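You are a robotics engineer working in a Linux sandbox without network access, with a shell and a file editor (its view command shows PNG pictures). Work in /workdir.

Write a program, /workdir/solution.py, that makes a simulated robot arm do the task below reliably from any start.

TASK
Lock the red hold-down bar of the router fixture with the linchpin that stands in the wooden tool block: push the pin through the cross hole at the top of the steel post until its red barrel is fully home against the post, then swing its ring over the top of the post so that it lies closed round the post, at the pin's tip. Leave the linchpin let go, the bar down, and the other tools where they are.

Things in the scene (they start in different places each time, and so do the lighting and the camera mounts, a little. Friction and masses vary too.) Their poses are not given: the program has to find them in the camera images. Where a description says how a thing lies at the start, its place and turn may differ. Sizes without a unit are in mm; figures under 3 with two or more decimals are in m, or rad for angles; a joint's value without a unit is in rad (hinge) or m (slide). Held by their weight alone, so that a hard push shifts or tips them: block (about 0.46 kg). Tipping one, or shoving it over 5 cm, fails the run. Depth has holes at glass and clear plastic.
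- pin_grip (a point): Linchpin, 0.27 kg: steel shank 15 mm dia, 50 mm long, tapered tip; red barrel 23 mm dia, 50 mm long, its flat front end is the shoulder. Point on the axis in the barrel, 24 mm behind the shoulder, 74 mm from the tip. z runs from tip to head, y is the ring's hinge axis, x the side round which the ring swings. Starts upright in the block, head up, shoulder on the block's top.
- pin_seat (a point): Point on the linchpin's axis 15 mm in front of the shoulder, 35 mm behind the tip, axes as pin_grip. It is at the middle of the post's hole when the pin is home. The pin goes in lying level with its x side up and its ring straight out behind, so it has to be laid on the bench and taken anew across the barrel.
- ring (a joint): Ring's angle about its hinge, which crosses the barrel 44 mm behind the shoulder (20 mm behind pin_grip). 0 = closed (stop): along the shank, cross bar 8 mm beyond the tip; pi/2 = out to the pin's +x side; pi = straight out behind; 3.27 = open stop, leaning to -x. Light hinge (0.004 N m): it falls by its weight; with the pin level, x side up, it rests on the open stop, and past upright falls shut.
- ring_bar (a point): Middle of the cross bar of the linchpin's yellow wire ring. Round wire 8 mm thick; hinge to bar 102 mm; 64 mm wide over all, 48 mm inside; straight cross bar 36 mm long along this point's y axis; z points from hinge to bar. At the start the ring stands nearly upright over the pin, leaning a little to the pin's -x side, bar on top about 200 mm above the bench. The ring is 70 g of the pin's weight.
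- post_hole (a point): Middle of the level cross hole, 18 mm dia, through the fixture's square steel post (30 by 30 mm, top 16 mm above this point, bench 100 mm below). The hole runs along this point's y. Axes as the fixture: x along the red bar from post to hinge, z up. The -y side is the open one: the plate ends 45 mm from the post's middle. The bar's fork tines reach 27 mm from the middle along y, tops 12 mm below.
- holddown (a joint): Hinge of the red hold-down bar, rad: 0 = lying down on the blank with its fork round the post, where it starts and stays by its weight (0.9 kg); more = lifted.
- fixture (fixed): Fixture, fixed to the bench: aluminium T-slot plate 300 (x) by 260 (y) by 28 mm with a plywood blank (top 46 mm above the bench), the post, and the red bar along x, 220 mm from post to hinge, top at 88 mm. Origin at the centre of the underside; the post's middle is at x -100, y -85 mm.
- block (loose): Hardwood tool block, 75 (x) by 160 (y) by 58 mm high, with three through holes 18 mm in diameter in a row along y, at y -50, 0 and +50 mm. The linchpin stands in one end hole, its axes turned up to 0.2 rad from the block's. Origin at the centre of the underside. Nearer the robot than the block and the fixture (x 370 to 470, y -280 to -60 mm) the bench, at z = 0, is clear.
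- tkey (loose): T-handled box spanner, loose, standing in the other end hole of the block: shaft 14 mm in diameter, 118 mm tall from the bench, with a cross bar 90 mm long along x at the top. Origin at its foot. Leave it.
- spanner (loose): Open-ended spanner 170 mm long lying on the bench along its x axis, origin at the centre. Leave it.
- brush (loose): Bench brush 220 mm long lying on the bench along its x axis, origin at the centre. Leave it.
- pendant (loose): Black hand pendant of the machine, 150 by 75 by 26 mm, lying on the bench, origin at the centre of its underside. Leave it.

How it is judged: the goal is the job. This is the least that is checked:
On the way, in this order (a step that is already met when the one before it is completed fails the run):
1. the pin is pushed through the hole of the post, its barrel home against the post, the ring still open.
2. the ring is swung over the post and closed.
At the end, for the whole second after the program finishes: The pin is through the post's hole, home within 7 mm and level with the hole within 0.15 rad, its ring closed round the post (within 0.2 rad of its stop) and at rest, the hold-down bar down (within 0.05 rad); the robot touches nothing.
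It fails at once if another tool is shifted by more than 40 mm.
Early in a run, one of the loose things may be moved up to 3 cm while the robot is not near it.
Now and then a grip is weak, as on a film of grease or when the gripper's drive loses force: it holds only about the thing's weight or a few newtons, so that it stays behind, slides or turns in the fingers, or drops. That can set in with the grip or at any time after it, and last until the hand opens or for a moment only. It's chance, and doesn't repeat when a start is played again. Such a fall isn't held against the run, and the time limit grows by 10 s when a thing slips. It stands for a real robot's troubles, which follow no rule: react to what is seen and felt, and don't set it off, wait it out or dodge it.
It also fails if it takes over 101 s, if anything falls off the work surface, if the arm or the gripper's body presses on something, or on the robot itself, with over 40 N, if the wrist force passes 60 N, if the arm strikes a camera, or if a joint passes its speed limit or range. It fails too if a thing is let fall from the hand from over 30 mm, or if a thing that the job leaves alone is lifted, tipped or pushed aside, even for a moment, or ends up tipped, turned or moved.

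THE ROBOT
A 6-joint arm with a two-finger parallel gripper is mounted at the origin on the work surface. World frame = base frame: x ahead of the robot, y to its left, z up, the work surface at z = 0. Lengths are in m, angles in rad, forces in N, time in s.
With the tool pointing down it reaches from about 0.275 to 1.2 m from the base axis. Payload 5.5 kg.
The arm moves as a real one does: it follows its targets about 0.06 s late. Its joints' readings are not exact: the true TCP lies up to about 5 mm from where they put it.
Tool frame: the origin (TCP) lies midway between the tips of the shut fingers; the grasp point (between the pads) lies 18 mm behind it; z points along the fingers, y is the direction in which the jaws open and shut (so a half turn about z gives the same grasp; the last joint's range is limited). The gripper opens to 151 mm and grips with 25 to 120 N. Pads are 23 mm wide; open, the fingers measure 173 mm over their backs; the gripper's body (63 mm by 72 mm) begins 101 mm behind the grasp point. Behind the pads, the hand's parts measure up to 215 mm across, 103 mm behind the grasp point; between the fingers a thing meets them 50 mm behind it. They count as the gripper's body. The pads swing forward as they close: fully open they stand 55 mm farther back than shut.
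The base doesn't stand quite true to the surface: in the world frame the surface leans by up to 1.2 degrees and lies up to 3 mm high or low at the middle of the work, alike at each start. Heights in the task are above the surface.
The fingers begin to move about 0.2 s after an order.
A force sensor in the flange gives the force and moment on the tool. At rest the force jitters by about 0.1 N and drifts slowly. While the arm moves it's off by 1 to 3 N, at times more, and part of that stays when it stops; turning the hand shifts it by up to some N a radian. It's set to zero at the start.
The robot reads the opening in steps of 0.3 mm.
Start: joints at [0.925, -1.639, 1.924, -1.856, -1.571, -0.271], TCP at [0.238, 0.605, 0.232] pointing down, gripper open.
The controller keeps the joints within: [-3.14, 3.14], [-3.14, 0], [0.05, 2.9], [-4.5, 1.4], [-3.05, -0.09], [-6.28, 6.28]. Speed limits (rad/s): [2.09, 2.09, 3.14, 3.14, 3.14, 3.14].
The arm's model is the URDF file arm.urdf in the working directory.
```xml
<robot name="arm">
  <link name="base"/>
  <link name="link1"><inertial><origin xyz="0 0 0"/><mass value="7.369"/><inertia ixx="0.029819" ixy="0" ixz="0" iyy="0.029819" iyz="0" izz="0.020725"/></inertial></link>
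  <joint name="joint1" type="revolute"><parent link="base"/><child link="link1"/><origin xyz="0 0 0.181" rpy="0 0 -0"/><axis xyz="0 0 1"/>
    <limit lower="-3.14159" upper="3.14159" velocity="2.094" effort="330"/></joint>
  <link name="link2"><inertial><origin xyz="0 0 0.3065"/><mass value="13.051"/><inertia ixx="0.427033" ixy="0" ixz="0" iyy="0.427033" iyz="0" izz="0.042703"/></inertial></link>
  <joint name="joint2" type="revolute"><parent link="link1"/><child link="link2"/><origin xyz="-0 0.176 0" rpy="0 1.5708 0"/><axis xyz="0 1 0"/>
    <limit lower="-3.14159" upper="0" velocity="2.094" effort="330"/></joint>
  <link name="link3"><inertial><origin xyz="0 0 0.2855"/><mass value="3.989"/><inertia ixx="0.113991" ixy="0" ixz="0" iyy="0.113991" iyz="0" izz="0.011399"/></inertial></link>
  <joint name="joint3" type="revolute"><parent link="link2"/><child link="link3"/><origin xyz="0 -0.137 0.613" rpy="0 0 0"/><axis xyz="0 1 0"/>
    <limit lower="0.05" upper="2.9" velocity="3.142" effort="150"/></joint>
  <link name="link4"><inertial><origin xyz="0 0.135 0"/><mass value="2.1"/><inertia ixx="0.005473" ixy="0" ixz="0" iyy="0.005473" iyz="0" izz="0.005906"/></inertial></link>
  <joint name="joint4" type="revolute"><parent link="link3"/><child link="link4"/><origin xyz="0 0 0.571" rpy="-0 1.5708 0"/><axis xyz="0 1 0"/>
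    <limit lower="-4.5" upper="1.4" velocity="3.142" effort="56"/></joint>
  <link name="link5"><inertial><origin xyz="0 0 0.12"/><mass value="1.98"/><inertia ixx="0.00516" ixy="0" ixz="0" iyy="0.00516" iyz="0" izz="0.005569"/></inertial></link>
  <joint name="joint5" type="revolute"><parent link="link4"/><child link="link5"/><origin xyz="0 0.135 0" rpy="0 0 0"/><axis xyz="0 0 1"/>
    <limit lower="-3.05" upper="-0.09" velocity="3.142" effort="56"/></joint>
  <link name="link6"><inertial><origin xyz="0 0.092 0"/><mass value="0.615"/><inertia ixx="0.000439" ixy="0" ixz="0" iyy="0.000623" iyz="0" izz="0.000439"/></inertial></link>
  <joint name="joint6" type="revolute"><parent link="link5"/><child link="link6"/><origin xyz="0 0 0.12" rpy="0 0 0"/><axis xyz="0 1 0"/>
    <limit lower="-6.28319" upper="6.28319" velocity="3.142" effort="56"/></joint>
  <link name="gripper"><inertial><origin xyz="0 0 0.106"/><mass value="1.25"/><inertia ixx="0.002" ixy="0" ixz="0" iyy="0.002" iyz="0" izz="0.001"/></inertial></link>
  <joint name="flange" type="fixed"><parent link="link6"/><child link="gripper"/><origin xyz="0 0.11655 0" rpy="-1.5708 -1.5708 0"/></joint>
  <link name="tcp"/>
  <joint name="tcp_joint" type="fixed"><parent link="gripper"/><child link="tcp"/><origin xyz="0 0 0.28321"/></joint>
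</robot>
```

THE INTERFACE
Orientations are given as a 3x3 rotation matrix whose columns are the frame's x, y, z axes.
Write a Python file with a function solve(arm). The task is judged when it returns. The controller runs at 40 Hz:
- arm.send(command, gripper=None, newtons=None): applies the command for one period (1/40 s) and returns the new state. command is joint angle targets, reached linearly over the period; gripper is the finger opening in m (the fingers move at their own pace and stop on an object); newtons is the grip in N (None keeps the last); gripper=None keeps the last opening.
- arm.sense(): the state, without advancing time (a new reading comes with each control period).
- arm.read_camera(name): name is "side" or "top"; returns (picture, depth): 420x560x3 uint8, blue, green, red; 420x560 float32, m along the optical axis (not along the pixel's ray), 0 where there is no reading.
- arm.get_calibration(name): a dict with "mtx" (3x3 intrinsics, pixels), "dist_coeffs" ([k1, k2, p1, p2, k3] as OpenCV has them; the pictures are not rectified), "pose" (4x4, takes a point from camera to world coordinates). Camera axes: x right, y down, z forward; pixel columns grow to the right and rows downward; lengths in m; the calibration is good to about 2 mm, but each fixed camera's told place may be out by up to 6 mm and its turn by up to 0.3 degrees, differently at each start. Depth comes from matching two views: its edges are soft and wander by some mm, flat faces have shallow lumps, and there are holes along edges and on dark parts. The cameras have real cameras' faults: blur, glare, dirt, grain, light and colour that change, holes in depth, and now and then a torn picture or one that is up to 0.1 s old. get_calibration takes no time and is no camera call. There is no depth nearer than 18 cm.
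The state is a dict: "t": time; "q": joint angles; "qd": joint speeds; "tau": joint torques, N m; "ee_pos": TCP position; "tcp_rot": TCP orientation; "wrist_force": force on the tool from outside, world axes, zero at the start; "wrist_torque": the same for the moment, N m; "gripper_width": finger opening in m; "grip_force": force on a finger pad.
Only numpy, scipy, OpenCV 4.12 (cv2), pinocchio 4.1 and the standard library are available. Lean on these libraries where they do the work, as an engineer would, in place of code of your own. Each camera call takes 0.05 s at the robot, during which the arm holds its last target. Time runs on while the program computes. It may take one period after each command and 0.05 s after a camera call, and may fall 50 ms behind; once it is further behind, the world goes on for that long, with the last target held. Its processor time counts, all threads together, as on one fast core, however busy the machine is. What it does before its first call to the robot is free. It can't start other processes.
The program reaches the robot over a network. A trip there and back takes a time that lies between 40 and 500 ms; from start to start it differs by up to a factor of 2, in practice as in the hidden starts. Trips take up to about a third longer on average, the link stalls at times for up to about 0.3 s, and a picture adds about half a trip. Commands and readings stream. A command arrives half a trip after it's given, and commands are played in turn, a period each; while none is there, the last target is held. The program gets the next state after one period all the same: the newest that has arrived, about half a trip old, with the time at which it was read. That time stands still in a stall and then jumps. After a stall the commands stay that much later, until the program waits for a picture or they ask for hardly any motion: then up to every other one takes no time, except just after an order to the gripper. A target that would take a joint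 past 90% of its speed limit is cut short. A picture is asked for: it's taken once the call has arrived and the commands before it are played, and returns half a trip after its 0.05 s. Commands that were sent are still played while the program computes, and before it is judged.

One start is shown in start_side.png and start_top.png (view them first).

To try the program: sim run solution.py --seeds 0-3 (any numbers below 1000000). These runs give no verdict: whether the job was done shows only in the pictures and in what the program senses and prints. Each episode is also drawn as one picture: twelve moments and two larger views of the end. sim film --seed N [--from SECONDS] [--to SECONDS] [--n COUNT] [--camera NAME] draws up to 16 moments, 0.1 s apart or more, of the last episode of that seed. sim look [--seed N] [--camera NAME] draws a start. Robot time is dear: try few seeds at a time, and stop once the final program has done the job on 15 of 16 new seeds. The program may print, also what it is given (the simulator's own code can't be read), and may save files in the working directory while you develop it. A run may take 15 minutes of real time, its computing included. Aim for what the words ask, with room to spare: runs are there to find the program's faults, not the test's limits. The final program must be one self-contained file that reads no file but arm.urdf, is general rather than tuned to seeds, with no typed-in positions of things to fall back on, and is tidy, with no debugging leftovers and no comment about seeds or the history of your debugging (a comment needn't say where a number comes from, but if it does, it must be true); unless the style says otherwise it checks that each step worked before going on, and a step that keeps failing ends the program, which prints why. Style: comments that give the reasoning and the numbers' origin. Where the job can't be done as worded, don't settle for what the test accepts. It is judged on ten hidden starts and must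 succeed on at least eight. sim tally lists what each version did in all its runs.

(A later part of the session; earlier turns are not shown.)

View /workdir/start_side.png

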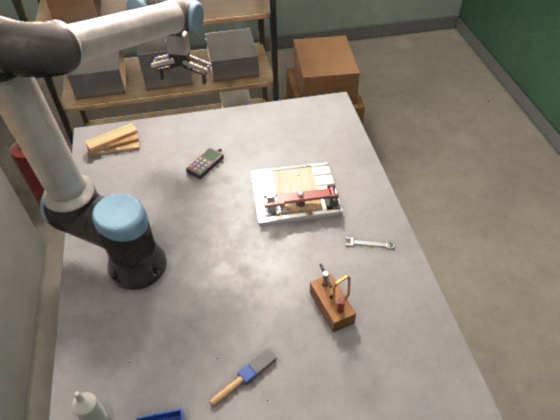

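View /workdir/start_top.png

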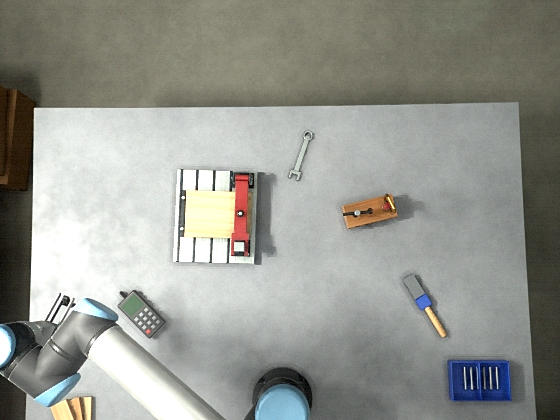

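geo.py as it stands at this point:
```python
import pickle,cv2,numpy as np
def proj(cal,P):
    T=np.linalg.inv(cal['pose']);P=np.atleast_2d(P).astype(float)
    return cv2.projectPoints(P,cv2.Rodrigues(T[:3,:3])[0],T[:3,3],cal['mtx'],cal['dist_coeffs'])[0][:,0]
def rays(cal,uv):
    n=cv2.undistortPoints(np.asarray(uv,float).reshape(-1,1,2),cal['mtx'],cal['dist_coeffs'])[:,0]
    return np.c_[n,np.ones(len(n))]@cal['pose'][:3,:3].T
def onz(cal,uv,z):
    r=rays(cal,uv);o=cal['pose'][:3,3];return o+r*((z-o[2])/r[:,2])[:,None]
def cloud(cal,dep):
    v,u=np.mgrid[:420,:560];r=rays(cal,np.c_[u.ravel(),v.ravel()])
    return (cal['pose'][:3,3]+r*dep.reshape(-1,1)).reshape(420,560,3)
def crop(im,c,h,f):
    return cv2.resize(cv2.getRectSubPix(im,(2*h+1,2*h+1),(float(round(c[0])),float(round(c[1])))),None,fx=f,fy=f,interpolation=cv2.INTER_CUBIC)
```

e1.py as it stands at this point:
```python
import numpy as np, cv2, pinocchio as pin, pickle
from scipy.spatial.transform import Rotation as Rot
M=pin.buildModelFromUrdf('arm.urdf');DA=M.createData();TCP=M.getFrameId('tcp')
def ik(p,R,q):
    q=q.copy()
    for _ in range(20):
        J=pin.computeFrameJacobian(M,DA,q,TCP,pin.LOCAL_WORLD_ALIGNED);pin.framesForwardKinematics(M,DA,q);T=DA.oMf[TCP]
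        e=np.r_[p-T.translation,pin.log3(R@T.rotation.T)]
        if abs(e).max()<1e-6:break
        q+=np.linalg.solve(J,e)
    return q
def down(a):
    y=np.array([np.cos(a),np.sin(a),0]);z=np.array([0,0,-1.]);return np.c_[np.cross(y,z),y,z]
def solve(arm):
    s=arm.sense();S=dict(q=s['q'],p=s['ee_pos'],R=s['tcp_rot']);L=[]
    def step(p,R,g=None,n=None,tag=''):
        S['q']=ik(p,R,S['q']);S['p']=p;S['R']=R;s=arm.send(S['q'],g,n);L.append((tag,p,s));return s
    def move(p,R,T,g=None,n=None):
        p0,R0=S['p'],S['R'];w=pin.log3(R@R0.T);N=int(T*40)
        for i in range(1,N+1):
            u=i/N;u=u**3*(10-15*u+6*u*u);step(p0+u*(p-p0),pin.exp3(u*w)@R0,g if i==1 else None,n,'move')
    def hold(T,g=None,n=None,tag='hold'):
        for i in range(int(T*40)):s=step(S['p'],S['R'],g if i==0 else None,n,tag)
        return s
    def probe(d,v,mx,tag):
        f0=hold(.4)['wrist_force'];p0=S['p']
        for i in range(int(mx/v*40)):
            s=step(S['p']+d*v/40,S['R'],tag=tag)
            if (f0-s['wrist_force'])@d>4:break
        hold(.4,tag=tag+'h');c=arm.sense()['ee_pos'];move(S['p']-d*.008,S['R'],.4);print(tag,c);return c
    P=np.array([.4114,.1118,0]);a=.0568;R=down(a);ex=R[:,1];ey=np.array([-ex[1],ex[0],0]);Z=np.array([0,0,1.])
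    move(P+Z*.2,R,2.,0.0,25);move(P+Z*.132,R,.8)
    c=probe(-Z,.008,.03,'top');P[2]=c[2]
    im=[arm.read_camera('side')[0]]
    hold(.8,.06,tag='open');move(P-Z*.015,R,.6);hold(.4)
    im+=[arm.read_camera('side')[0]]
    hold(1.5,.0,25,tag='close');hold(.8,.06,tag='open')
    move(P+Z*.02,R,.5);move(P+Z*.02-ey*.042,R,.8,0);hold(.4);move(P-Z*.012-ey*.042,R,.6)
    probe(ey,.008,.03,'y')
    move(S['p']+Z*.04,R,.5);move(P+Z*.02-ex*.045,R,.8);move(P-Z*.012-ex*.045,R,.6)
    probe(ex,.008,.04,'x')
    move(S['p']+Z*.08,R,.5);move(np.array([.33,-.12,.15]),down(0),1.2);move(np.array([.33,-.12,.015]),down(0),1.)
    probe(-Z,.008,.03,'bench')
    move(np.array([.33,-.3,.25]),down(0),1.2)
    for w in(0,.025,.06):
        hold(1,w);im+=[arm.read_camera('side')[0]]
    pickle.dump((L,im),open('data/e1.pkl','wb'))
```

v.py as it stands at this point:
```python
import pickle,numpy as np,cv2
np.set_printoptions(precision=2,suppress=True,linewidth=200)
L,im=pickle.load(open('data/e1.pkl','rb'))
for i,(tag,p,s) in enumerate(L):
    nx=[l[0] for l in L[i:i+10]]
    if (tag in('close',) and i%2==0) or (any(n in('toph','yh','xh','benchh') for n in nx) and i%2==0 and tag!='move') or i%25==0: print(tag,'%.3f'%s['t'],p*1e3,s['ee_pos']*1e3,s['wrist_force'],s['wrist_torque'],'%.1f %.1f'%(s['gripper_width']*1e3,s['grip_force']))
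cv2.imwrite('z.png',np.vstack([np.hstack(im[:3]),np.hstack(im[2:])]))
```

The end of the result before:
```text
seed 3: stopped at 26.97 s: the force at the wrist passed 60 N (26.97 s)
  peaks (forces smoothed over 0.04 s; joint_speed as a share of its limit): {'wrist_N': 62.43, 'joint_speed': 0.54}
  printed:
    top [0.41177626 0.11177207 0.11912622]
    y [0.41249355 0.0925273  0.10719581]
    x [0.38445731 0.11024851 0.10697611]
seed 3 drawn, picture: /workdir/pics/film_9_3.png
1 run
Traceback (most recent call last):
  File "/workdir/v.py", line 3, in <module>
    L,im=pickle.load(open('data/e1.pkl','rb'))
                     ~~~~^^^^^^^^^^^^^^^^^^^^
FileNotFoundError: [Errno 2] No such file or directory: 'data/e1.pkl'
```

```bash
cd /workdir; python3 - <<'E'
s=open('e1.py').read()
s=s.replace("hold(.4,tag=tag+'h');c=","hold(.025,tag=tag+'h');c=").replace(">4:break",">2.5:break").replace("print(tag,c);","print(tag,c);pickle.dump((L,[]),open('data/e1.pkl','wb'));")
s=s.replace(",.008,.0",",.004,.0").replace("P+Z*.132","P+Z*.125").replace("ey*.042","ey*.03").replace("ex*.045","ex*.035").replace(".33,-.12,.015",".33,-.12,.012")
open('e1.py','w').write(s)
s=open('v.py').read()
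s=s.replace("L[i:i+10]","L[max(i-14,0):i+12]").replace(" and i%2==0 and tag!='move'","").replace("i%25==0","i%40==0")
open('v.py','w').write(s)
E
sim run e1.py --seeds 3; python3 v.py
```

```text
seed 3: ran (32.26 s)
  peaks (forces smoothed over 0.04 s; joint_speed as a share of its limit): {'wrist_N': 39.83, 'joint_speed': 0.54}
  printed:
    top [0.41147618 0.11178837 0.11935071]
    y [0.41251192 0.0922394  0.10737129]
    x [0.3837478  0.11023052 0.1073069 ]
    bench [ 0.33006457 -0.12004431  0.00527622]
seed 3 drawn, picture: /workdir/pics/film_10_3.png
1 run
move 0.000 [237.96 604.89 232.01] [237.96 604.9  232.01] [0. 0. 0.] [-0.01  0.    0.01] 150.8 0.0
move 0.958 [328.74 346.8  215.25] [297.83 435.14 221.08] [-0.63  1.34 -1.1 ] [ 0.1   0.03 -0.  ] 41.8 0.0
move 1.967 [411.4  111.8  199.98] [410.59 114.1  200.13] [ 0.06 -1.1  -0.95] [-0.17 -0.04 -0.01] 0.0 0.0
hold 2.967 [411.4 111.8 125. ] [411.29 111.82 124.87] [-0.26 -0.15 -0.32] [-0.02 -0.01  0.  ] 0.0 0.0
top 3.967 [411.4 111.8 121.7] [411.39 111.8  122.43] [-0.92  0.67 -0.4 ] [-0.01  0.02  0.01] 0.0 0.0
top 4.492 [411.4 111.8 119.6] [411.39 111.79 120.34] [-1.39  0.07  0.46] [-0.01  0.02  0.02] -0.0 0.0
top 4.517 [411.4 111.8 119.5] [411.41 111.79 120.25] [-1.6   0.12 -0.02] [-0.01  0.02  0.02] 0.0 0.0
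top 4.533 [411.4 111.8 119.4] [411.41 111.8  120.19] [-1.67 -0.12  0.15] [0.   0.03 0.01] 0.0 0.0
top 4.558 [411.4 111.8 119.3] [411.4  111.8  120.08] [-1.45  0.06 -0.04] [-0.02  0.02  0.01] 0.0 0.0
top 4.583 [411.4 111.8 119.2] [411.41 111.8  119.99] [-1.44 -0.12  0.36] [-0.01  0.03  0.01] 0.0 0.0
top 4.617 [411.4 111.8 119.1] [411.39 111.8  119.84] [-1.25 -0.02  0.18] [-0.02  0.01  0.01] 0.0 0.0
top 4.633 [411.4 111.8 119. ] [411.41 111.8  119.78] [-1.37  0.29  0.11] [0.   0.02 0.02] -0.0 0.0
top 4.667 [411.4 111.8 118.9] [411.41 111.79 119.66] [-1.22  0.31  0.07] [0.   0.02 0.02] 0.0 0.0
top 4.683 [411.4 111.8 118.8] [411.4  111.8  119.58] [-1.22  0.27  0.07] [-0.01  0.02  0.01] -0.0 0.0
top 4.708 [411.4 111.8 118.7] [411.4  111.8  119.48] [-1.26  0.46 -0.14] [-0.01  0.01  0.01] 0.0 0.0
top 4.742 [411.4 111.8 118.6] [411.42 111.79 119.37] [-2.48  0.61  4.  ] [0.09 0.51 0.01] 0.0 1.9
toph 4.767 [411.4 111.8 118.6] [411.48 111.79 119.35] [-4.3   0.91  6.57] [ 0.18  1.17 -0.  ] 0.0 3.3
move 4.792 [411.4  111.8  118.62] [411.5  111.8  119.32] [-5.6   1.18  8.97] [ 0.26  1.7  -0.01] 0.0 4.5
move 4.817 [411.4  111.8  118.73] [411.54 111.78 119.31] [-7.15  1.51 11.42] [ 0.32  2.28 -0.  ] 0.0 5.6
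move 4.842 [411.4  111.8  118.99] [411.56 111.79 119.29] [-8.58  1.73 13.93] [ 0.39  2.91 -0.01] 0.0 6.9
move 4.858 [411.4  111.8  119.43] [411.59 111.79 119.29] [-9.56  1.77 15.7 ] [ 0.43  3.31 -0.  ] 0.0 7.7
move 4.892 [411.4  111.8  120.04] [411.61 111.77 119.25] [-11.33   2.16  18.88] [0.52 4.12 0.  ] 0.0 9.4
move 4.908 [411.4 111.8 120.8] [411.61 111.78 119.24] [-12.41   2.19  19.73] [ 0.55  4.37 -0.02] 0.0 9.8
move 4.942 [411.4  111.8  121.67] [411.63 111.78 119.26] [-12.14   1.98  19.15] [ 0.53  4.38 -0.  ] 0.0 9.6
move 4.958 [411.4 111.8 122.6] [411.61 111.77 119.26] [-11.72   1.78  17.93] [0.5  4.16 0.  ] 0.0 8.9
move 4.983 [411.4  111.8  123.53] [411.6  111.79 119.32] [-9.76  1.73 13.35] [ 0.39  3.28 -0.01] 0.0 6.8
move 5.008 [411.4 111.8 124.4] [411.53 111.8  119.38] [-5.42  0.87  5.86] [ 0.16  1.64 -0.01] 0.0 3.0
move 5.033 [411.4  111.8  125.16] [411.45 111.8  119.5 ] [-1.15  0.41 -1.08] [-0.02  0.02  0.02] 0.0 0.0
move 5.067 [411.4  111.8  125.77] [411.4  111.8  119.97] [-0.27 -0.03 -0.6 ] [-0.01  0.01 -0.  ] 0.0 0.0
move 5.083 [411.4  111.8  126.21] [411.34 111.83 120.32] [-0.45 -0.16 -0.74] [-0.01  0.02  0.01] 0.0 0.0
move 5.100 [411.4  111.8  126.47] [411.32 111.81 120.76] [-0.64 -0.31 -0.81] [-0.    0.01  0.  ] 0.0 0.0
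open 6.225 [411.4 111.8 126.6] [411.4 111.8 126.6] [-0.46  0.25 -1.07] [-0.02  0.    0.01] 60.0 0.0
hold 7.217 [411.4  111.8  104.35] [411.4  111.8  104.35] [-0.96 -0.48 -0.42] [-0.02  0.02  0.01] 60.0 0.0
close 7.542 [411.4  111.8  104.35] [411.4  111.8  104.35] [-1.02 -0.3  -0.06] [-0.02  0.02  0.02] 60.0 0.0
close 7.583 [411.4  111.8  104.35] [411.4  111.81 104.36] [-0.96 -0.41 -0.27] [-0.02  0.02  0.01] 60.0 0.0
close 7.633 [411.4  111.8  104.35] [411.41 111.8  104.35] [-0.73 -0.3  -0.34] [-0.02  0.02  0.02] 60.0 0.0
close 7.683 [411.4  111.8  104.35] [411.4  111.8  104.36] [-1.17 -0.12 -0.02] [-0.02  0.01  0.01] 60.0 0.0
close 7.742 [411.4  111.8  104.35] [411.4  111.81 104.35] [-0.92 -0.41 -0.32] [-0.01  0.01 -0.  ] 60.0 0.0
close 7.783 [411.4  111.8  104.35] [411.4  111.8  104.36] [-0.81 -0.39 -0.29] [-0.01  0.02 -0.  ] 60.0 0.0
close 7.825 [411.4  111.8  104.35] [411.4  111.79 104.35] [-1.05 -0.31 -0.17] [-0.01  0.01 -0.  ] 59.5 0.0
close 7.892 [411.4  111.8  104.35] [411.39 111.8  104.34] [-1.05 -0.15 -0.54] [-0.02  0.    0.01] 49.6 0.0
close 7.933 [411.4  111.8  104.35] [411.41 111.81 104.36] [-0.83 -0.46 -0.23] [-0.02  0.01 -0.  ] 42.9 0.0
close 7.983 [411.4  111.8  104.35] [411.4  111.8  104.36] [-1.11 -0.33 -0.42] [-0.02  0.02 -0.01] 35.1 0.0
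close 8.033 [411.4  111.8  104.35] [410.25 111.69 104.1 ] [-42.41  -2.66  39.29] [-0.67 15.8   0.16] 29.0 23.6
close 8.092 [411.4  111.8  104.35] [410.07 111.69 104.13] [-27.66  -1.89  25.7 ] [-0.57 10.99  0.16] 29.0 23.3
close 8.142 [411.4  111.8  104.35] [410.05 111.7  104.13] [-27.43  -1.84  25.61] [-0.58 10.88  0.15] 29.0 23.2
close 8.192 [411.4  111.8  104.35] [410.07 111.69 104.14] [-27.31  -2.24  25.45] [-0.59 10.84  0.15] 29.0 23.2
close 8.233 [411.4  111.8  104.35] [410.05 111.7  104.12] [-27.23  -1.91  25.33] [-0.6  10.83  0.14] 29.0 23.2
close 8.292 [411.4  111.8  104.35] [410.04 111.7  104.11] [-27.26  -1.94  25.29] [-0.59 10.81  0.15] 29.0 23.2
close 8.333 [411.4  111.8  104.35] [410.05 111.7  104.12] [-27.08  -1.98  25.28] [-0.59 10.82  0.16] 29.0 23.2
close 8.392 [411.4  111.8  104.35] [410.06 111.69 104.14] [-27.26  -2.11  25.42] [-0.6  10.82  0.15] 29.0 23.2
close 8.433 [411.4  111.8  104.35] [410.06 111.69 104.13] [-27.24  -1.99  25.41] [-0.6  10.83  0.16] 29.0 23.2
close 8.492 [411.4  111.8  104.35] [410.04 111.69 104.11] [-27.35  -1.96  25.2 ] [-0.61 10.82  0.14] 29.0 23.2
close 8.533 [411.4  111.8  104.35] [410.06 111.7  104.13] [-27.19  -2.    25.38] [-0.59 10.83  0.15] 29.0 23.2
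close 8.583 [411.4  111.8  104.35] [410.05 111.7  104.12] [-27.32  -1.95  25.37] [-0.59 10.84  0.16] 29.0 23.2
close 8.633 [411.4  111.8  104.35] [410.05 111.69 104.12] [-27.3   -1.78  24.97] [-0.6  10.83  0.16] 29.0 23.2
close 8.683 [411.4  111.8  104.35] [410.06 111.69 104.13] [-27.37  -1.69  25.33] [-0.59 10.83  0.15] 29.0 23.2
close 8.742 [411.4  111.8  104.35] [410.05 111.69 104.12] [-27.19  -1.86  25.31] [-0.59 10.82  0.15] 29.0 23.2
close 8.792 [411.4  111.8  104.35] [410.05 111.69 104.12] [-27.13  -1.81  25.39] [-0.6  10.82  0.16] 29.0 23.2
close 8.833 [411.4  111.8  104.35] [410.05 111.69 104.12] [-27.42  -2.1   25.61] [-0.6  10.82  0.15] 29.0 23.2
close 8.892 [411.4  111.8  104.35] [410.04 111.69 104.11] [-27.19  -1.82  25.21] [-0.61 10.83  0.14] 29.0 23.2
close 8.942 [411.4  111.8  104.35] [410.06 111.69 104.12] [-27.28  -1.83  25.38] [-0.6  10.83  0.15] 29.0 23.2
close 8.983 [411.4  111.8  104.35] [410.06 111.69 104.13] [-27.21  -2.01  25.33] [-0.6  10.83  0.15] 29.0 23.2
open 9.492 [411.4  111.8  104.35] [411.4  111.8  104.37] [-0.87 -0.26 -0.62] [-0.01  0.02  0.01] 53.9 0.0
move 10.483 [411.58 108.7  139.35] [411.7  111.76 139.66] [-1.75  0.27 -0.93] [-0.01  0.01  0.02] 60.0 0.0
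hold 11.483 [413.1   81.85 139.35] [413.11  81.83 139.35] [-1.18  0.28 -0.97] [-0.01  0.01  0.01] 0.0 0.0
hold 12.483 [413.1   81.85 107.35] [413.1   81.85 107.35] [-0.85 -0.07 -0.3 ] [-0.01  0.01 -0.  ] 0.0 0.0
y 13.483 [412.88  85.84 107.35] [412.92  84.92 107.35] [-0.57 -0.16 -0.63] [-0.02  0.01  0.01] 0.0 0.0
y 14.492 [412.65  89.84 107.35] [412.7   88.96 107.35] [-0.63  0.06 -0.87] [-0.02  0.01  0.02] 0.0 0.0
y 15.083 [412.51  92.23 107.35] [412.56  91.32 107.34] [-1.7  -0.72 -1.01] [-0.04  0.02  0.02] 0.0 0.0
y 15.108 [412.51  92.33 107.35] [412.57  91.42 107.36] [-1.16 -0.44 -0.87] [-0.03  0.02  0.01] 0.0 0.0
y 15.142 [412.5   92.43 107.35] [412.55  91.55 107.35] [-1.17 -0.49 -0.82] [-0.03  0.02  0.02] -0.0 0.0
y 15.158 [412.5   92.53 107.35] [412.53  91.62 107.33] [-1.02 -0.63 -0.62] [-0.02  0.01  0.02] -0.0 0.0
y 15.192 [412.49  92.63 107.35] [412.54  91.77 107.35] [-0.75 -0.5  -0.77] [-0.02  0.01  0.01] -0.0 0.0
y 15.208 [412.48  92.73 107.35] [412.53  91.82 107.34] [-1.33 -0.5  -0.65] [-0.01  0.02  0.01] 0.0 0.0
y 15.233 [412.48  92.83 107.35] [412.53  91.92 107.35] [-1.31 -0.83 -0.8 ] [-0.03  0.02  0.  ] 0.0 0.0
y 15.258 [412.47  92.93 107.35] [412.53  92.02 107.36] [-1.14 -0.43 -0.63] [-0.02  0.01  0.01] 0.0 0.0
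y 15.292 [412.47  93.03 107.35] [412.52  92.14 107.35] [-0.97 -1.59 -0.46] [-0.45 -0.01  0.01] -0.0 0.6
y 15.317 [412.46  93.13 107.35] [412.52  92.19 107.36] [-1.05 -2.57 -1.11] [-0.91 -0.01  0.02] -0.0 1.1
y 15.342 [412.46  93.23 107.35] [412.51  92.21 107.36] [-0.83 -3.62 -1.03] [-1.28 -0.04  0.04] -0.0 1.6
yh 15.367 [412.46  93.23 107.35] [412.51  92.24 107.37] [-0.59 -4.74 -1.3 ] [-1.67 -0.09  0.03] -0.0 2.1
move 15.383 [412.46  93.21 107.35] [412.51  92.25 107.37] [-0.57 -5.3  -1.52] [-1.93 -0.11  0.03] -0.0 2.4
move 15.408 [412.46  93.1  107.35] [412.51  92.28 107.39] [-0.59 -6.43 -1.88] [-2.33 -0.13  0.03] -0.0 2.9
move 15.442 [412.48  92.84 107.35] [412.51  92.31 107.38] [-0.59 -8.04 -2.47] [-2.85 -0.17  0.04] -0.0 3.6
move 15.467 [412.5   92.4  107.35] [412.51  92.34 107.4 ] [-0.29 -8.55 -2.62] [-3.25 -0.19  0.05] -0.0 4.1
move 15.483 [412.54  91.79 107.35] [412.5   92.35 107.39] [-0.29 -9.31 -2.86] [-3.5  -0.2   0.04] -0.0 4.4
move 15.517 [412.58  91.03 107.35] [412.5   92.4  107.39] [ -0.01 -10.66  -3.06] [-4.02 -0.24  0.04] -0.0 5.1
move 15.542 [412.63  90.16 107.35] [412.5  92.4 107.4] [  0.03 -11.41  -3.32] [-4.27 -0.28  0.04] -0.0 5.4
move 15.567 [412.68  89.24 107.35] [412.5   92.38 107.4 ] [ -0.12 -10.95  -3.19] [-4.11 -0.26  0.04] -0.0 5.2
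move 15.583 [412.74  88.31 107.35] [412.53  92.32 107.41] [-0.22 -9.76 -3.16] [-3.81 -0.26  0.04] -0.0 4.8
move 15.617 [412.79  87.44 107.35] [412.52  92.22 107.39] [-0.19 -6.5  -2.16] [-2.51 -0.2   0.04] -0.0 3.2
move 15.633 [412.83  86.68 107.35] [412.52  92.15 107.39] [-0.12 -3.71 -1.38] [-1.42 -0.13  0.02] -0.0 1.8
move 15.667 [412.86  86.07 107.35] [412.54  91.89 107.36] [ 0.09  0.63 -0.24] [ 0.11  0.   -0.01] -0.0 0.0
move 15.692 [412.89  85.63 107.35] [412.55  91.43 107.35] [-0.03  0.33 -0.82] [0.08 0.02 0.01] -0.0 0.0
move 15.717 [412.9   85.37 107.35] [412.59  90.75 107.33] [ 0.18 -0.02 -1.08] [0.04 0.01 0.01] -0.0 0.0
move 16.483 [407.84  88.66 146.24] [413.15  85.25 147.67] [-0.67 -0.14 -0.94] [-0.04 -0.02  0.  ] 0.0 0.0
move 17.492 [376.46 109.81 112.22] [376.7  109.77 130.18] [-0.85  0.3  -0.78] [-0.01  0.02  0.  ] 0.0 0.0
x 18.483 [378.15 109.91 107.35] [377.34 109.87 107.35] [-0.2  -0.11 -0.57] [-0.01  0.01  0.  ] -0.0 0.0
x 19.483 [382.15 110.14 107.35] [381.33 110.1  107.34] [-1.12 -0.37 -0.62] [-0.02  0.02  0.01] -0.0 0.0
x 19.833 [383.54 110.22 107.35] [382.74 110.17 107.35] [-0.71 -0.11 -0.41] [-0.01  0.01  0.02] -0.0 0.0
x 19.858 [383.64 110.22 107.35] [382.83 110.19 107.34] [-0.64  0.09 -0.42] [-0.01  0.02  0.  ] 0.0 0.0
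x 19.892 [383.74 110.23 107.35] [382.97 110.18 107.35] [-0.6   0.04 -0.17] [-0.02  0.    0.01] 0.0 0.0
x 19.917 [383.84 110.23 107.35] [383.05 110.19 107.34] [-0.97  0.23 -0.17] [-0.01  0.01 -0.  ] 0.0 0.0
x 19.942 [383.94 110.24 107.35] [383.17 110.19 107.35] [-0.93  0.38 -0.06] [-0.    0.    0.01] 0.0 0.0
x 19.958 [384.04 110.24 107.35] [383.24 110.19 107.36] [-1.03  0.35 -0.1 ] [-0.   -0.    0.01] 0.0 0.0
x 19.975 [384.14 110.25 107.35] [383.3  110.2  107.35] [-0.91  0.64  0.11] [-0.    0.02  0.  ] 0.0 0.0
x 20.017 [384.24 110.26 107.35] [383.47 110.22 107.35] [-0.89  0.74 -0.05] [0.01 0.01 0.01] 0.0 0.0
x 20.033 [384.34 110.26 107.35] [383.54 110.21 107.35] [-1.34  0.56 -0.02] [0.   0.09 0.02] -0.0 0.1
x 20.058 [384.44 110.27 107.35] [383.61 110.22 107.34] [-2.43  0.61  0.53] [-0.04  0.48  0.01] -0.0 0.6
x 20.092 [384.54 110.27 107.35] [383.68 110.23 107.31] [-3.63  0.37  1.75] [-0.05  0.95  0.03] -0.0 1.2
xh 20.117 [384.54 110.27 107.35] [383.75 110.23 107.31] [-4.55  0.01  2.25] [-0.07  1.29  0.03] -0.0 1.7
move 20.133 [384.53 110.27 107.35] [383.78 110.23 107.3 ] [-5.12  0.1   3.03] [-0.08  1.55  0.04] -0.0 2.0
move 20.158 [384.42 110.27 107.35] [383.84 110.23 107.3 ] [-6.8  -0.06  4.51] [-0.07  2.16  0.04] -0.0 2.8
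move 20.183 [384.15 110.25 107.35] [383.88 110.23 107.29] [-8.3  -0.36  6.07] [-0.1   2.74  0.05] -0.0 3.6
move 20.217 [383.72 110.23 107.35] [383.94 110.23 107.29] [-10.34  -0.1    7.75] [-0.11  3.45  0.07] -0.0 4.5
move 20.242 [383.11 110.19 107.35] [383.97 110.22 107.27] [-11.82  -0.11   8.94] [-0.13  3.96  0.07] 0.0 5.2
move 20.258 [382.35 110.15 107.35] [384.01 110.23 107.29] [-12.51  -0.44   9.87] [-0.13  4.27  0.07] 0.0 5.6
move 20.292 [381.48 110.1  107.35] [384.02 110.22 107.27] [-13.23  -0.28  10.4 ] [-0.13  4.53  0.07] 0.0 6.0
move 20.308 [380.55 110.05 107.35] [384.01 110.22 107.27] [-13.14  -0.37  10.5 ] [-0.12  4.47  0.07] 0.0 5.9
move 20.342 [379.62 109.99 107.35] [383.96 110.21 107.33] [-11.36  -0.23   9.05] [-0.11  3.8   0.08] 0.0 5.0
move 20.358 [378.75 109.94 107.35] [383.9  110.19 107.33] [-8.8  -0.09  5.87] [-0.16  2.9   0.07] -0.0 3.8
move 20.383 [377.99 109.9  107.35] [383.72 110.18 107.32] [-4.22 -0.38  1.93] [-0.19  1.2   0.04] -0.0 1.6
move 20.417 [377.38 109.87 107.35] [383.33 110.17 107.35] [-0.69  0.15 -1.1 ] [-0.02 -0.07  0.02] -0.0 0.0
move 20.433 [376.95 109.84 107.35] [383.03 110.15 107.38] [-0.53  0.13 -0.66] [-0.   -0.08  0.02] -0.0 0.0
move 20.467 [376.68 109.83 107.35] [382.11 110.1  107.38] [-0.44 -0.05 -1.  ] [-0.02 -0.05  0.02] -0.0 0.0
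move 20.492 [376.57 109.82 107.35] [381.27 110.08 107.37] [-0.33 -0.17 -0.51] [-0.02 -0.03  0.  ] -0.0 0.0
move 21.483 [362.11  38.51 175.76] [372.8   91.02 184.37] [ 0.68  3.54 -0.45] [ 0.32 -0.04  0.02] 0.0 0.0
move 22.483 [ 330.   -120.    131.84] [ 330.02 -120.15  149.41] [-1.37  0.37  1.14] [0.01 0.02 0.02] 0.0 0.0
hold 23.492 [ 330. -120.   12.] [ 329.95 -119.94   11.9 ] [-0.44 -0.25 -0.34] [-0.02  0.    0.01] 0.0 0.0
bench 24.483 [ 330.  -120.     8.5] [ 330.   -120.      9.31] [-0.71  0.1  -0.12] [-0.02  0.02 -0.01] 0.0 0.0
bench 25.242 [ 330.  -120.     5.5] [ 330.01 -120.01    6.28] [-0.65  0.92 -0.38] [-0.01  0.02  0.02] 0.0 0.0
bench 25.267 [ 330.  -120.     5.4] [ 330.01 -120.      6.18] [-0.57  0.6  -0.36] [-0.01  0.02  0.01] 0.0 0.0
bench 25.275 [ 330.  -120.     5.3] [ 330.01 -120.      6.15] [-0.59  0.62 -0.24] [-0.01  0.02 -0.  ] 0.0 0.0
bench 25.300 [ 330.  -120.     5.2] [ 329.99 -120.      6.04] [-0.64  0.58 -0.21] [-0.02  0.01 -0.  ] 0.0 0.0
bench 25.333 [ 330.  -120.     5.1] [ 330.   -120.01    5.91] [-0.62  0.17  0.12] [-0.01  0.01  0.01] 0.0 0.0
bench 25.367 [ 330. -120.    5.] [ 330.   -120.      5.78] [-0.32  0.33  0.07] [-0.03  0.01  0.  ] 0.0 0.0
bench 25.383 [ 330.  -120.     4.9] [ 330.   -120.01    5.71] [-0.5   0.48 -0.33] [-0.    0.01  0.  ] 0.0 0.0
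bench 25.417 [ 330.  -120.     4.8] [ 330.   -120.01    5.57] [-0.69  0.52 -0.23] [-0.    0.02 -0.01] -0.0 0.0
bench 25.433 [ 330.  -120.     4.7] [ 329.99 -120.      5.51] [-0.71  0.37 -0.05] [-0.01  0.01  0.01] -0.0 0.0
bench 25.467 [ 330.  -120.     4.6] [ 330.01 -120.02    5.39] [-0.54  0.64  0.92] [0.04 0.06 0.  ] 0.0 0.6
bench 25.483 [ 330.  -120.     4.5] [ 330.01 -120.01    5.33] [-1.36  1.5   4.41] [0.54 0.34 0.  ] 0.0 2.3
benchh 25.517 [ 330.  -120.     4.5] [ 330.06 -120.04    5.28] [-3.66  4.75 10.64] [ 1.71  1.24 -0.02] 0.0 5.5
move 25.533 [ 330.   -120.      4.52] [ 330.09 -120.05    5.26] [-4.65  5.97 13.45] [ 2.2   1.64 -0.01] 0.0 7.0
move 25.567 [ 330.   -120.      4.63] [ 330.13 -120.07    5.22] [-6.66  8.88 19.2 ] [ 3.21  2.45 -0.03] 0.0 9.9
move 25.575 [ 330.   -120.      4.89] [ 330.14 -120.08    5.21] [-7.55  9.4  20.75] [ 3.45  2.71 -0.04] 0.0 10.6
move 25.608 [ 330.   -120.      5.33] [ 330.18 -120.11    5.19] [-9.69 11.96 26.92] [ 4.51  3.61 -0.03] 0.0 13.7
move 25.642 [ 330.   -120.      5.94] [ 330.19 -120.12    5.15] [-11.72  14.65  32.95] [ 5.54  4.54 -0.04] 0.0 16.8
move 25.658 [ 330.  -120.     6.7] [ 330.21 -120.14    5.14] [-12.76  16.    35.87] [ 6.01  4.94 -0.04] 0.0 18.1
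move 25.683 [ 330.   -120.      7.57] [ 330.22 -120.14    5.14] [-13.57  16.22  36.73] [ 6.25  5.21 -0.04] 0.0 18.6
move 25.708 [ 330.  -120.     8.5] [ 330.22 -120.14    5.15] [-13.25  15.73  35.3 ] [ 6.06  5.07 -0.05] 0.0 17.9
move 25.733 [ 330.   -120.      9.43] [ 330.21 -120.13    5.19] [-11.87  13.78  30.07] [ 5.28  4.44 -0.03] 0.0 15.3
move 25.767 [ 330.  -120.    10.3] [ 330.12 -120.06    5.27] [-6.33  7.7  14.16] [ 2.85  2.41 -0.04] 0.0 7.3
move 25.783 [ 330.   -120.     11.06] [ 330.1  -120.05    5.4 ] [-3.63  3.05  4.3 ] [ 0.99  1.18 -0.02] 0.0 2.5
move 25.808 [ 330.   -120.     11.67] [ 330.04 -120.01    5.62] [-0.29  0.55 -1.01] [-0.03  0.01  0.01] 0.0 0.0
move 25.842 [ 330.   -120.     12.11] [ 330.   -119.98    6.27] [-0.14 -0.14 -1.27] [-0.03  0.02 -0.01] 0.0 0.0
move 25.867 [ 330.   -120.     12.37] [ 329.96 -119.94    6.95] [-0.39 -0.64 -0.83] [0.   0.01 0.01] 0.0 0.0
move 26.492 [ 330.   -202.98  121.98] [ 329.74 -153.21   56.51] [-1.38  1.25 -2.96] [0.17 0.01 0.01] -0.0 0.0
hold 27.483 [ 330. -300.  250.] [ 330.   -300.02  250.02] [-1.07 -0.05 -1.26] [-0.01  0.03  0.  ] 0.0 0.0
hold 28.742 [ 330. -300.  250.] [ 330. -300.  250.] [-1.31 -0.16 -1.43] [-0.03  0.02  0.02] 4.9 0.0
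hold 29.992 [ 330. -300.  250.] [ 330.01 -300.    250.  ] [-1.1  -0.08 -1.17] [-0.02  0.02  0.01] 24.9 0.0
```

View /workdir/z.png

View /workdir/pics/film_10_3.png

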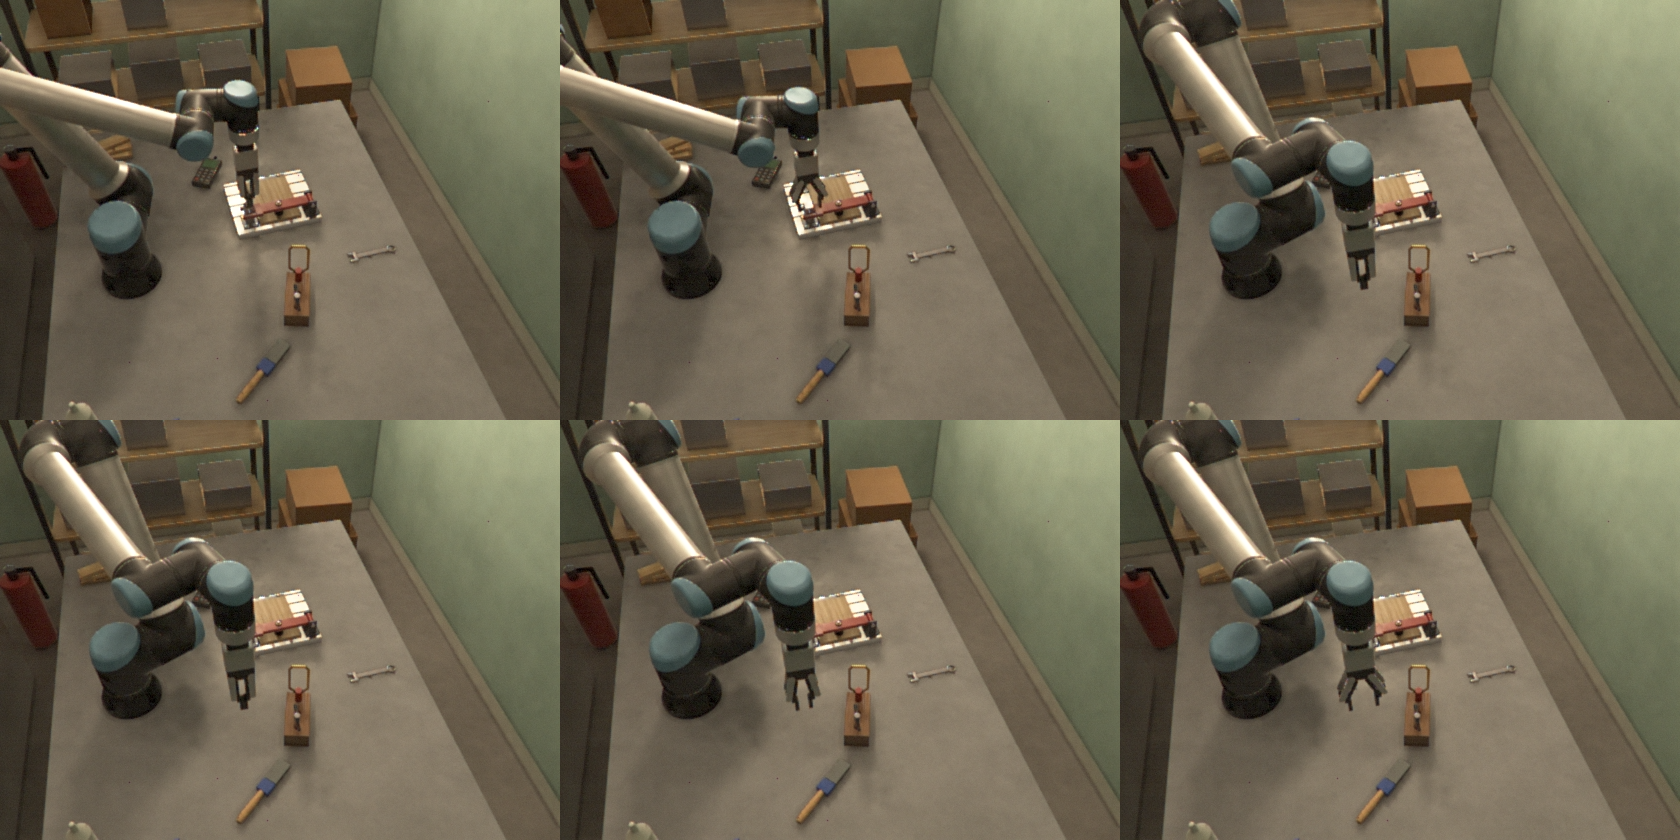

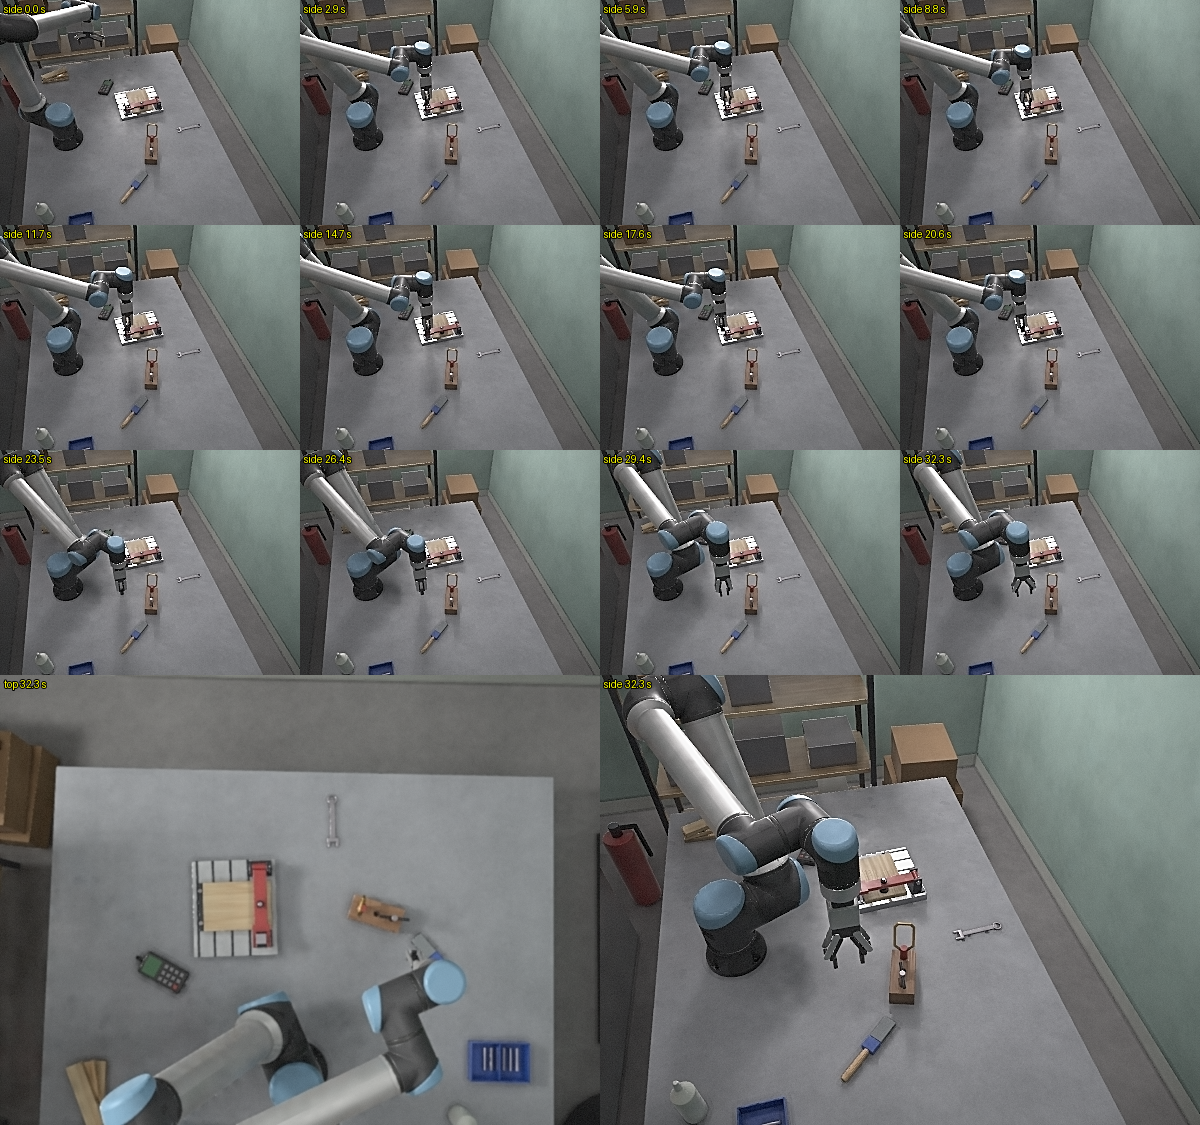

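```bash
cd /workdir; cat > vis.py <<'E'
import numpy as np, cv2
from scipy.optimize import minimize
from geo import proj,rays,onz
UP=np.array([0,0,1.])
def heading(a): return np.array([np.cos(a),np.sin(a),0.])
class View:
    def __init__(s,cal,ims):
        s.cal=cal;im=np.median(ims,0).astype('f4');s.im=im
        gx,gy=np.meshgrid(np.linspace(.3,.9,20),np.linspace(-.5,.5,20))
        uv=proj(cal,np.c_[gx.ravel(),gy.ravel(),0*gx.ravel()]).astype(int).clip(0,[559,419])
        w=np.median(im[uv[:,1],uv[:,0]],0)
        b,g,r=np.moveaxis(cv2.GaussianBlur(im/w,(0,0),.5),2,0);n=.3+(r+g+b)/3
        s.red=np.clip(np.minimum((r-g)-1.2*(g-b),r-g)/n,0,.5)
        y=(np.minimum(g,r)-b-.3*np.maximum(r-g,0))/n
        y8=np.clip(y*200+100,0,255).astype('u1')
        s.yel=np.clip(y-(cv2.medianBlur(y8,11)-100.)/200,-.05,.4)
RING=np.array([[.008,0],[.028,.018],[.028,.092],[.018,.102]])
def render(cal,uv,H,yaw,a,e,RING=RING):
    t=heading(yaw);lat=heading(yaw+np.pi/2);z=-t*np.cos(a)+UP*np.sin(a);u=-t*np.cos(e)+UP*np.sin(e)
    o=np.r_[RING*[-1,1],RING[::-1]];P=H+o[:,:1]*lat+o[:,1:]*u
    C=H-.019*z;view=C-cal['pose'][:3,3];dist=np.linalg.norm(view)
    p=proj(cal,np.r_[P,[C,C+.025*z]]);sc=cal['mtx'][0,0]/(view@cal['pose'][:3,2])
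    A=p[:7];D=p[1:8]-A;dx=uv[:,:1]-A[:,0];dy=uv[:,1:]-A[:,1]
    k=np.clip((dx*D[:,0]+dy*D[:,1])/((D*D).sum(1)+1e-9),0,1)
    d=np.sqrt(((dx-k*D[:,0])**2+(dy-k*D[:,1])**2).min(1))
    soft=lambda sd:.5-.5*np.tanh(sd/1.1)
    W=soft(d-.004*sc)
    ax=p[9]-p[8];h=np.linalg.norm(ax)+1e-9;ax=ax/h;q=uv-p[8];al=abs(q@ax);ac=abs(q@[-ax[1],ax[0]]);r=.0115*sc
    B=soft(np.maximum(ac-r,al-h-abs(view@z)/dist*np.sqrt(np.maximum(r*r-ac*ac,0))))
    return B*(1-W),W
class Patch:
    def __init__(s,v,c,h):
        u,w=np.round(proj(v.cal,c)[0]).astype(int);s.sl=np.s_[w-h:w+h,u-h:u+h];s.v=v
        Y,X=np.mgrid[s.sl];s.uv=np.c_[X.ravel(),Y.ravel()].astype('f4')
        s.r=v.red[s.sl].ravel();s.y=v.yel[s.sl].ravel()
    def score(s,*a,**k):
        B,W=render(s.v.cal,s.uv,*a,**k)
        B=B-B.mean();W=W-W.mean()
        return np.array([B@s.r/np.linalg.norm(B),W@s.y/np.linalg.norm(W)])
def nm(f,x0,st):
    x0=np.array(x0,float);st=np.array(st,float)
    r=minimize(lambda x:-f(x0+x*st),0*x0,method='Nelder-Mead',options=dict(initial_simplex=np.r_[[0*x0],np.eye(len(x0))],xatol=.03,fatol=1e-3));return x0+r.x*st,-r.fun,r.nfev
E
cat > v.py <<'E'
from geo import *;from vis import *;import time
np.set_printoptions(precision=3,suppress=True,linewidth=200)
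D=[pickle.load(open(f'data/g{i}.pkl','rb')) for i in range(8)]
B=[(326,200),(362,244),(352,204),(364,231),(355,229),(389,215),(356,203),(337,248)]
o=[]
for d,b in zip(D,B):
    V={c:View(d[c+'_cal'],[x[0] for x in d[c]]) for c in('top','side')}
    g=cv2.GaussianBlur(V['top'].red,(0,0),2.5)[b[1]-30:b[1]+30,b[0]-30:b[0]+30];j,i=np.unravel_index(g.argmax(),g.shape)
    H=onz(V['top'].cal,[(b[0]-30+i,b[1]-30+j)],.102)[0]
    T=Patch(V['top'],H+.05*UP,20);S=Patch(V['side'],H+.03*UP,36);t0=time.time()
    ft=lambda x:T.score(np.r_[x[:2],.102],x[2],np.pi/2,np.pi/2-x[3]).sum()
    x0=max(([H[0],H[1],y,l] for y in np.arange(-np.pi,0,.2) for l in(-.12,0,.12)),key=ft)
    x,s,n=nm(ft,x0,[.003,.003,.1,.05]);print('top ',x,s,n,T.score(np.r_[x[:2],.102],x[2],np.pi/2,np.pi/2-x[3]))
    fs=lambda y:S.score(np.r_[y[:2],.102],y[2],np.pi/2,np.pi/2-y[3]).sum()
    y0=max((x+[i,j,0,0] for i in np.arange(-.02,.021,.005) for j in np.arange(-.03,.031,.006)),key=fs)
    y,s,n=nm(fs,y0,[.003,.003,.1,.05]);print('side',y,s,n,S.score(np.r_[y[:2],.102],y[2],np.pi/2,np.pi/2-y[3]),time.time()-t0)
    if 1:
        z,s,n=nm(lambda z:S.score(np.r_[y[:2],.102],y[2],np.pi/2,np.pi/2-y[3],RING=np.array([[.008,0],[z[0],z[1]],[z[0],z[2]],[.018,.102]])).sum(),[.028,.018,.092],[.002]*3);print('   ',z*1000)
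    col=[]
    for P,p in((T,x),(S,y)):
        n=P.sl[0].stop-P.sl[0].start;Bm,W=render(P.v.cal,P.uv,np.r_[p[:2],.102],p[2],np.pi/2,np.pi/2-p[3])
        f=lambda a,b:cv2.resize((np.dstack([0*a,b,a]).reshape(n,n,3)*255).clip(0,255).astype('u1'),(210,210),interpolation=cv2.INTER_CUBIC)
        col+=[f(P.r*2,P.y*2.5),f(Bm,W)]
    o.append(np.vstack(col))
cv2.imwrite('z.png',np.hstack(o))
E
OMP_NUM_THREADS=1 python3 v.py
```

View /workdir/z.png

```text
top  [ 0.604 -0.096 -2.89   0.093] 2.258606373202311 74 [2.064 0.195]
side [ 0.592 -0.089 -1.617  0.119] 4.74137957555009 172 [3.591 1.15 ] 0.25833868980407715
    [27.777 12.468 90.239]
top  [ 0.46  -0.297 -1.63   0.1  ] 3.146882660982262 82 [2.315 0.832]
side [ 0.466 -0.303 -1.506  0.058] 3.7640952677947825 58 [3.265 0.499] 0.17079377174377441
    [27.169  9.841 87.596]
top  [ 0.631 -0.184 -1.423  0.051] 3.2611065765168243 80 [2.779 0.482]
side [ 0.628 -0.164 -2.04   0.12 ] 4.477733766546032 105 [3.624 0.853] 0.20412039756774902
    [27.605 19.696 89.842]
top  [ 0.511 -0.197 -0.157 -0.127] 2.338111216306202 69 [2.069 0.27 ]
side [ 0.513 -0.186  1.363 -0.15 ] 4.05599949110044 211 [3.112 0.944] 0.28464460372924805
    [27.43  13.32  91.868]
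top  [ 0.509 -0.277 -0.026 -0.121] 2.030391247484454 138 [1.699 0.331]
side [ 0.513 -0.259  1.319 -0.067] 5.0542383346673105 169 [4.035 1.019] 0.2678368091583252
    [28.122  3.922 91.068]
top  [ 0.566 -0.292 -2.107  0.109] 1.752660472944286 110 [1.294 0.459]
side [ 0.569 -0.281 -2.077  0.086] 3.5887433586595914 81 [2.786 0.802] 0.19391131401062012
    [28.012 14.886 92.42 ]
top  [ 0.617 -0.2   -1.567  0.112] 2.7652784051080888 106 [1.845 0.92 ]
side [ 0.623 -0.184 -1.602  0.069] 4.638762315253275 69 [3.788 0.851] 0.18362021446228027
    [27.507 11.978 82.172]
top  [ 0.474 -0.217 -2.473 -0.083] 1.8305209076011193 114 [1.618 0.213]
side [ 0.47  -0.195 -1.358  0.113] 3.6743953835420298 160 [2.91  0.765] 0.26022815704345703
    [28.345  7.744 82.045]
```

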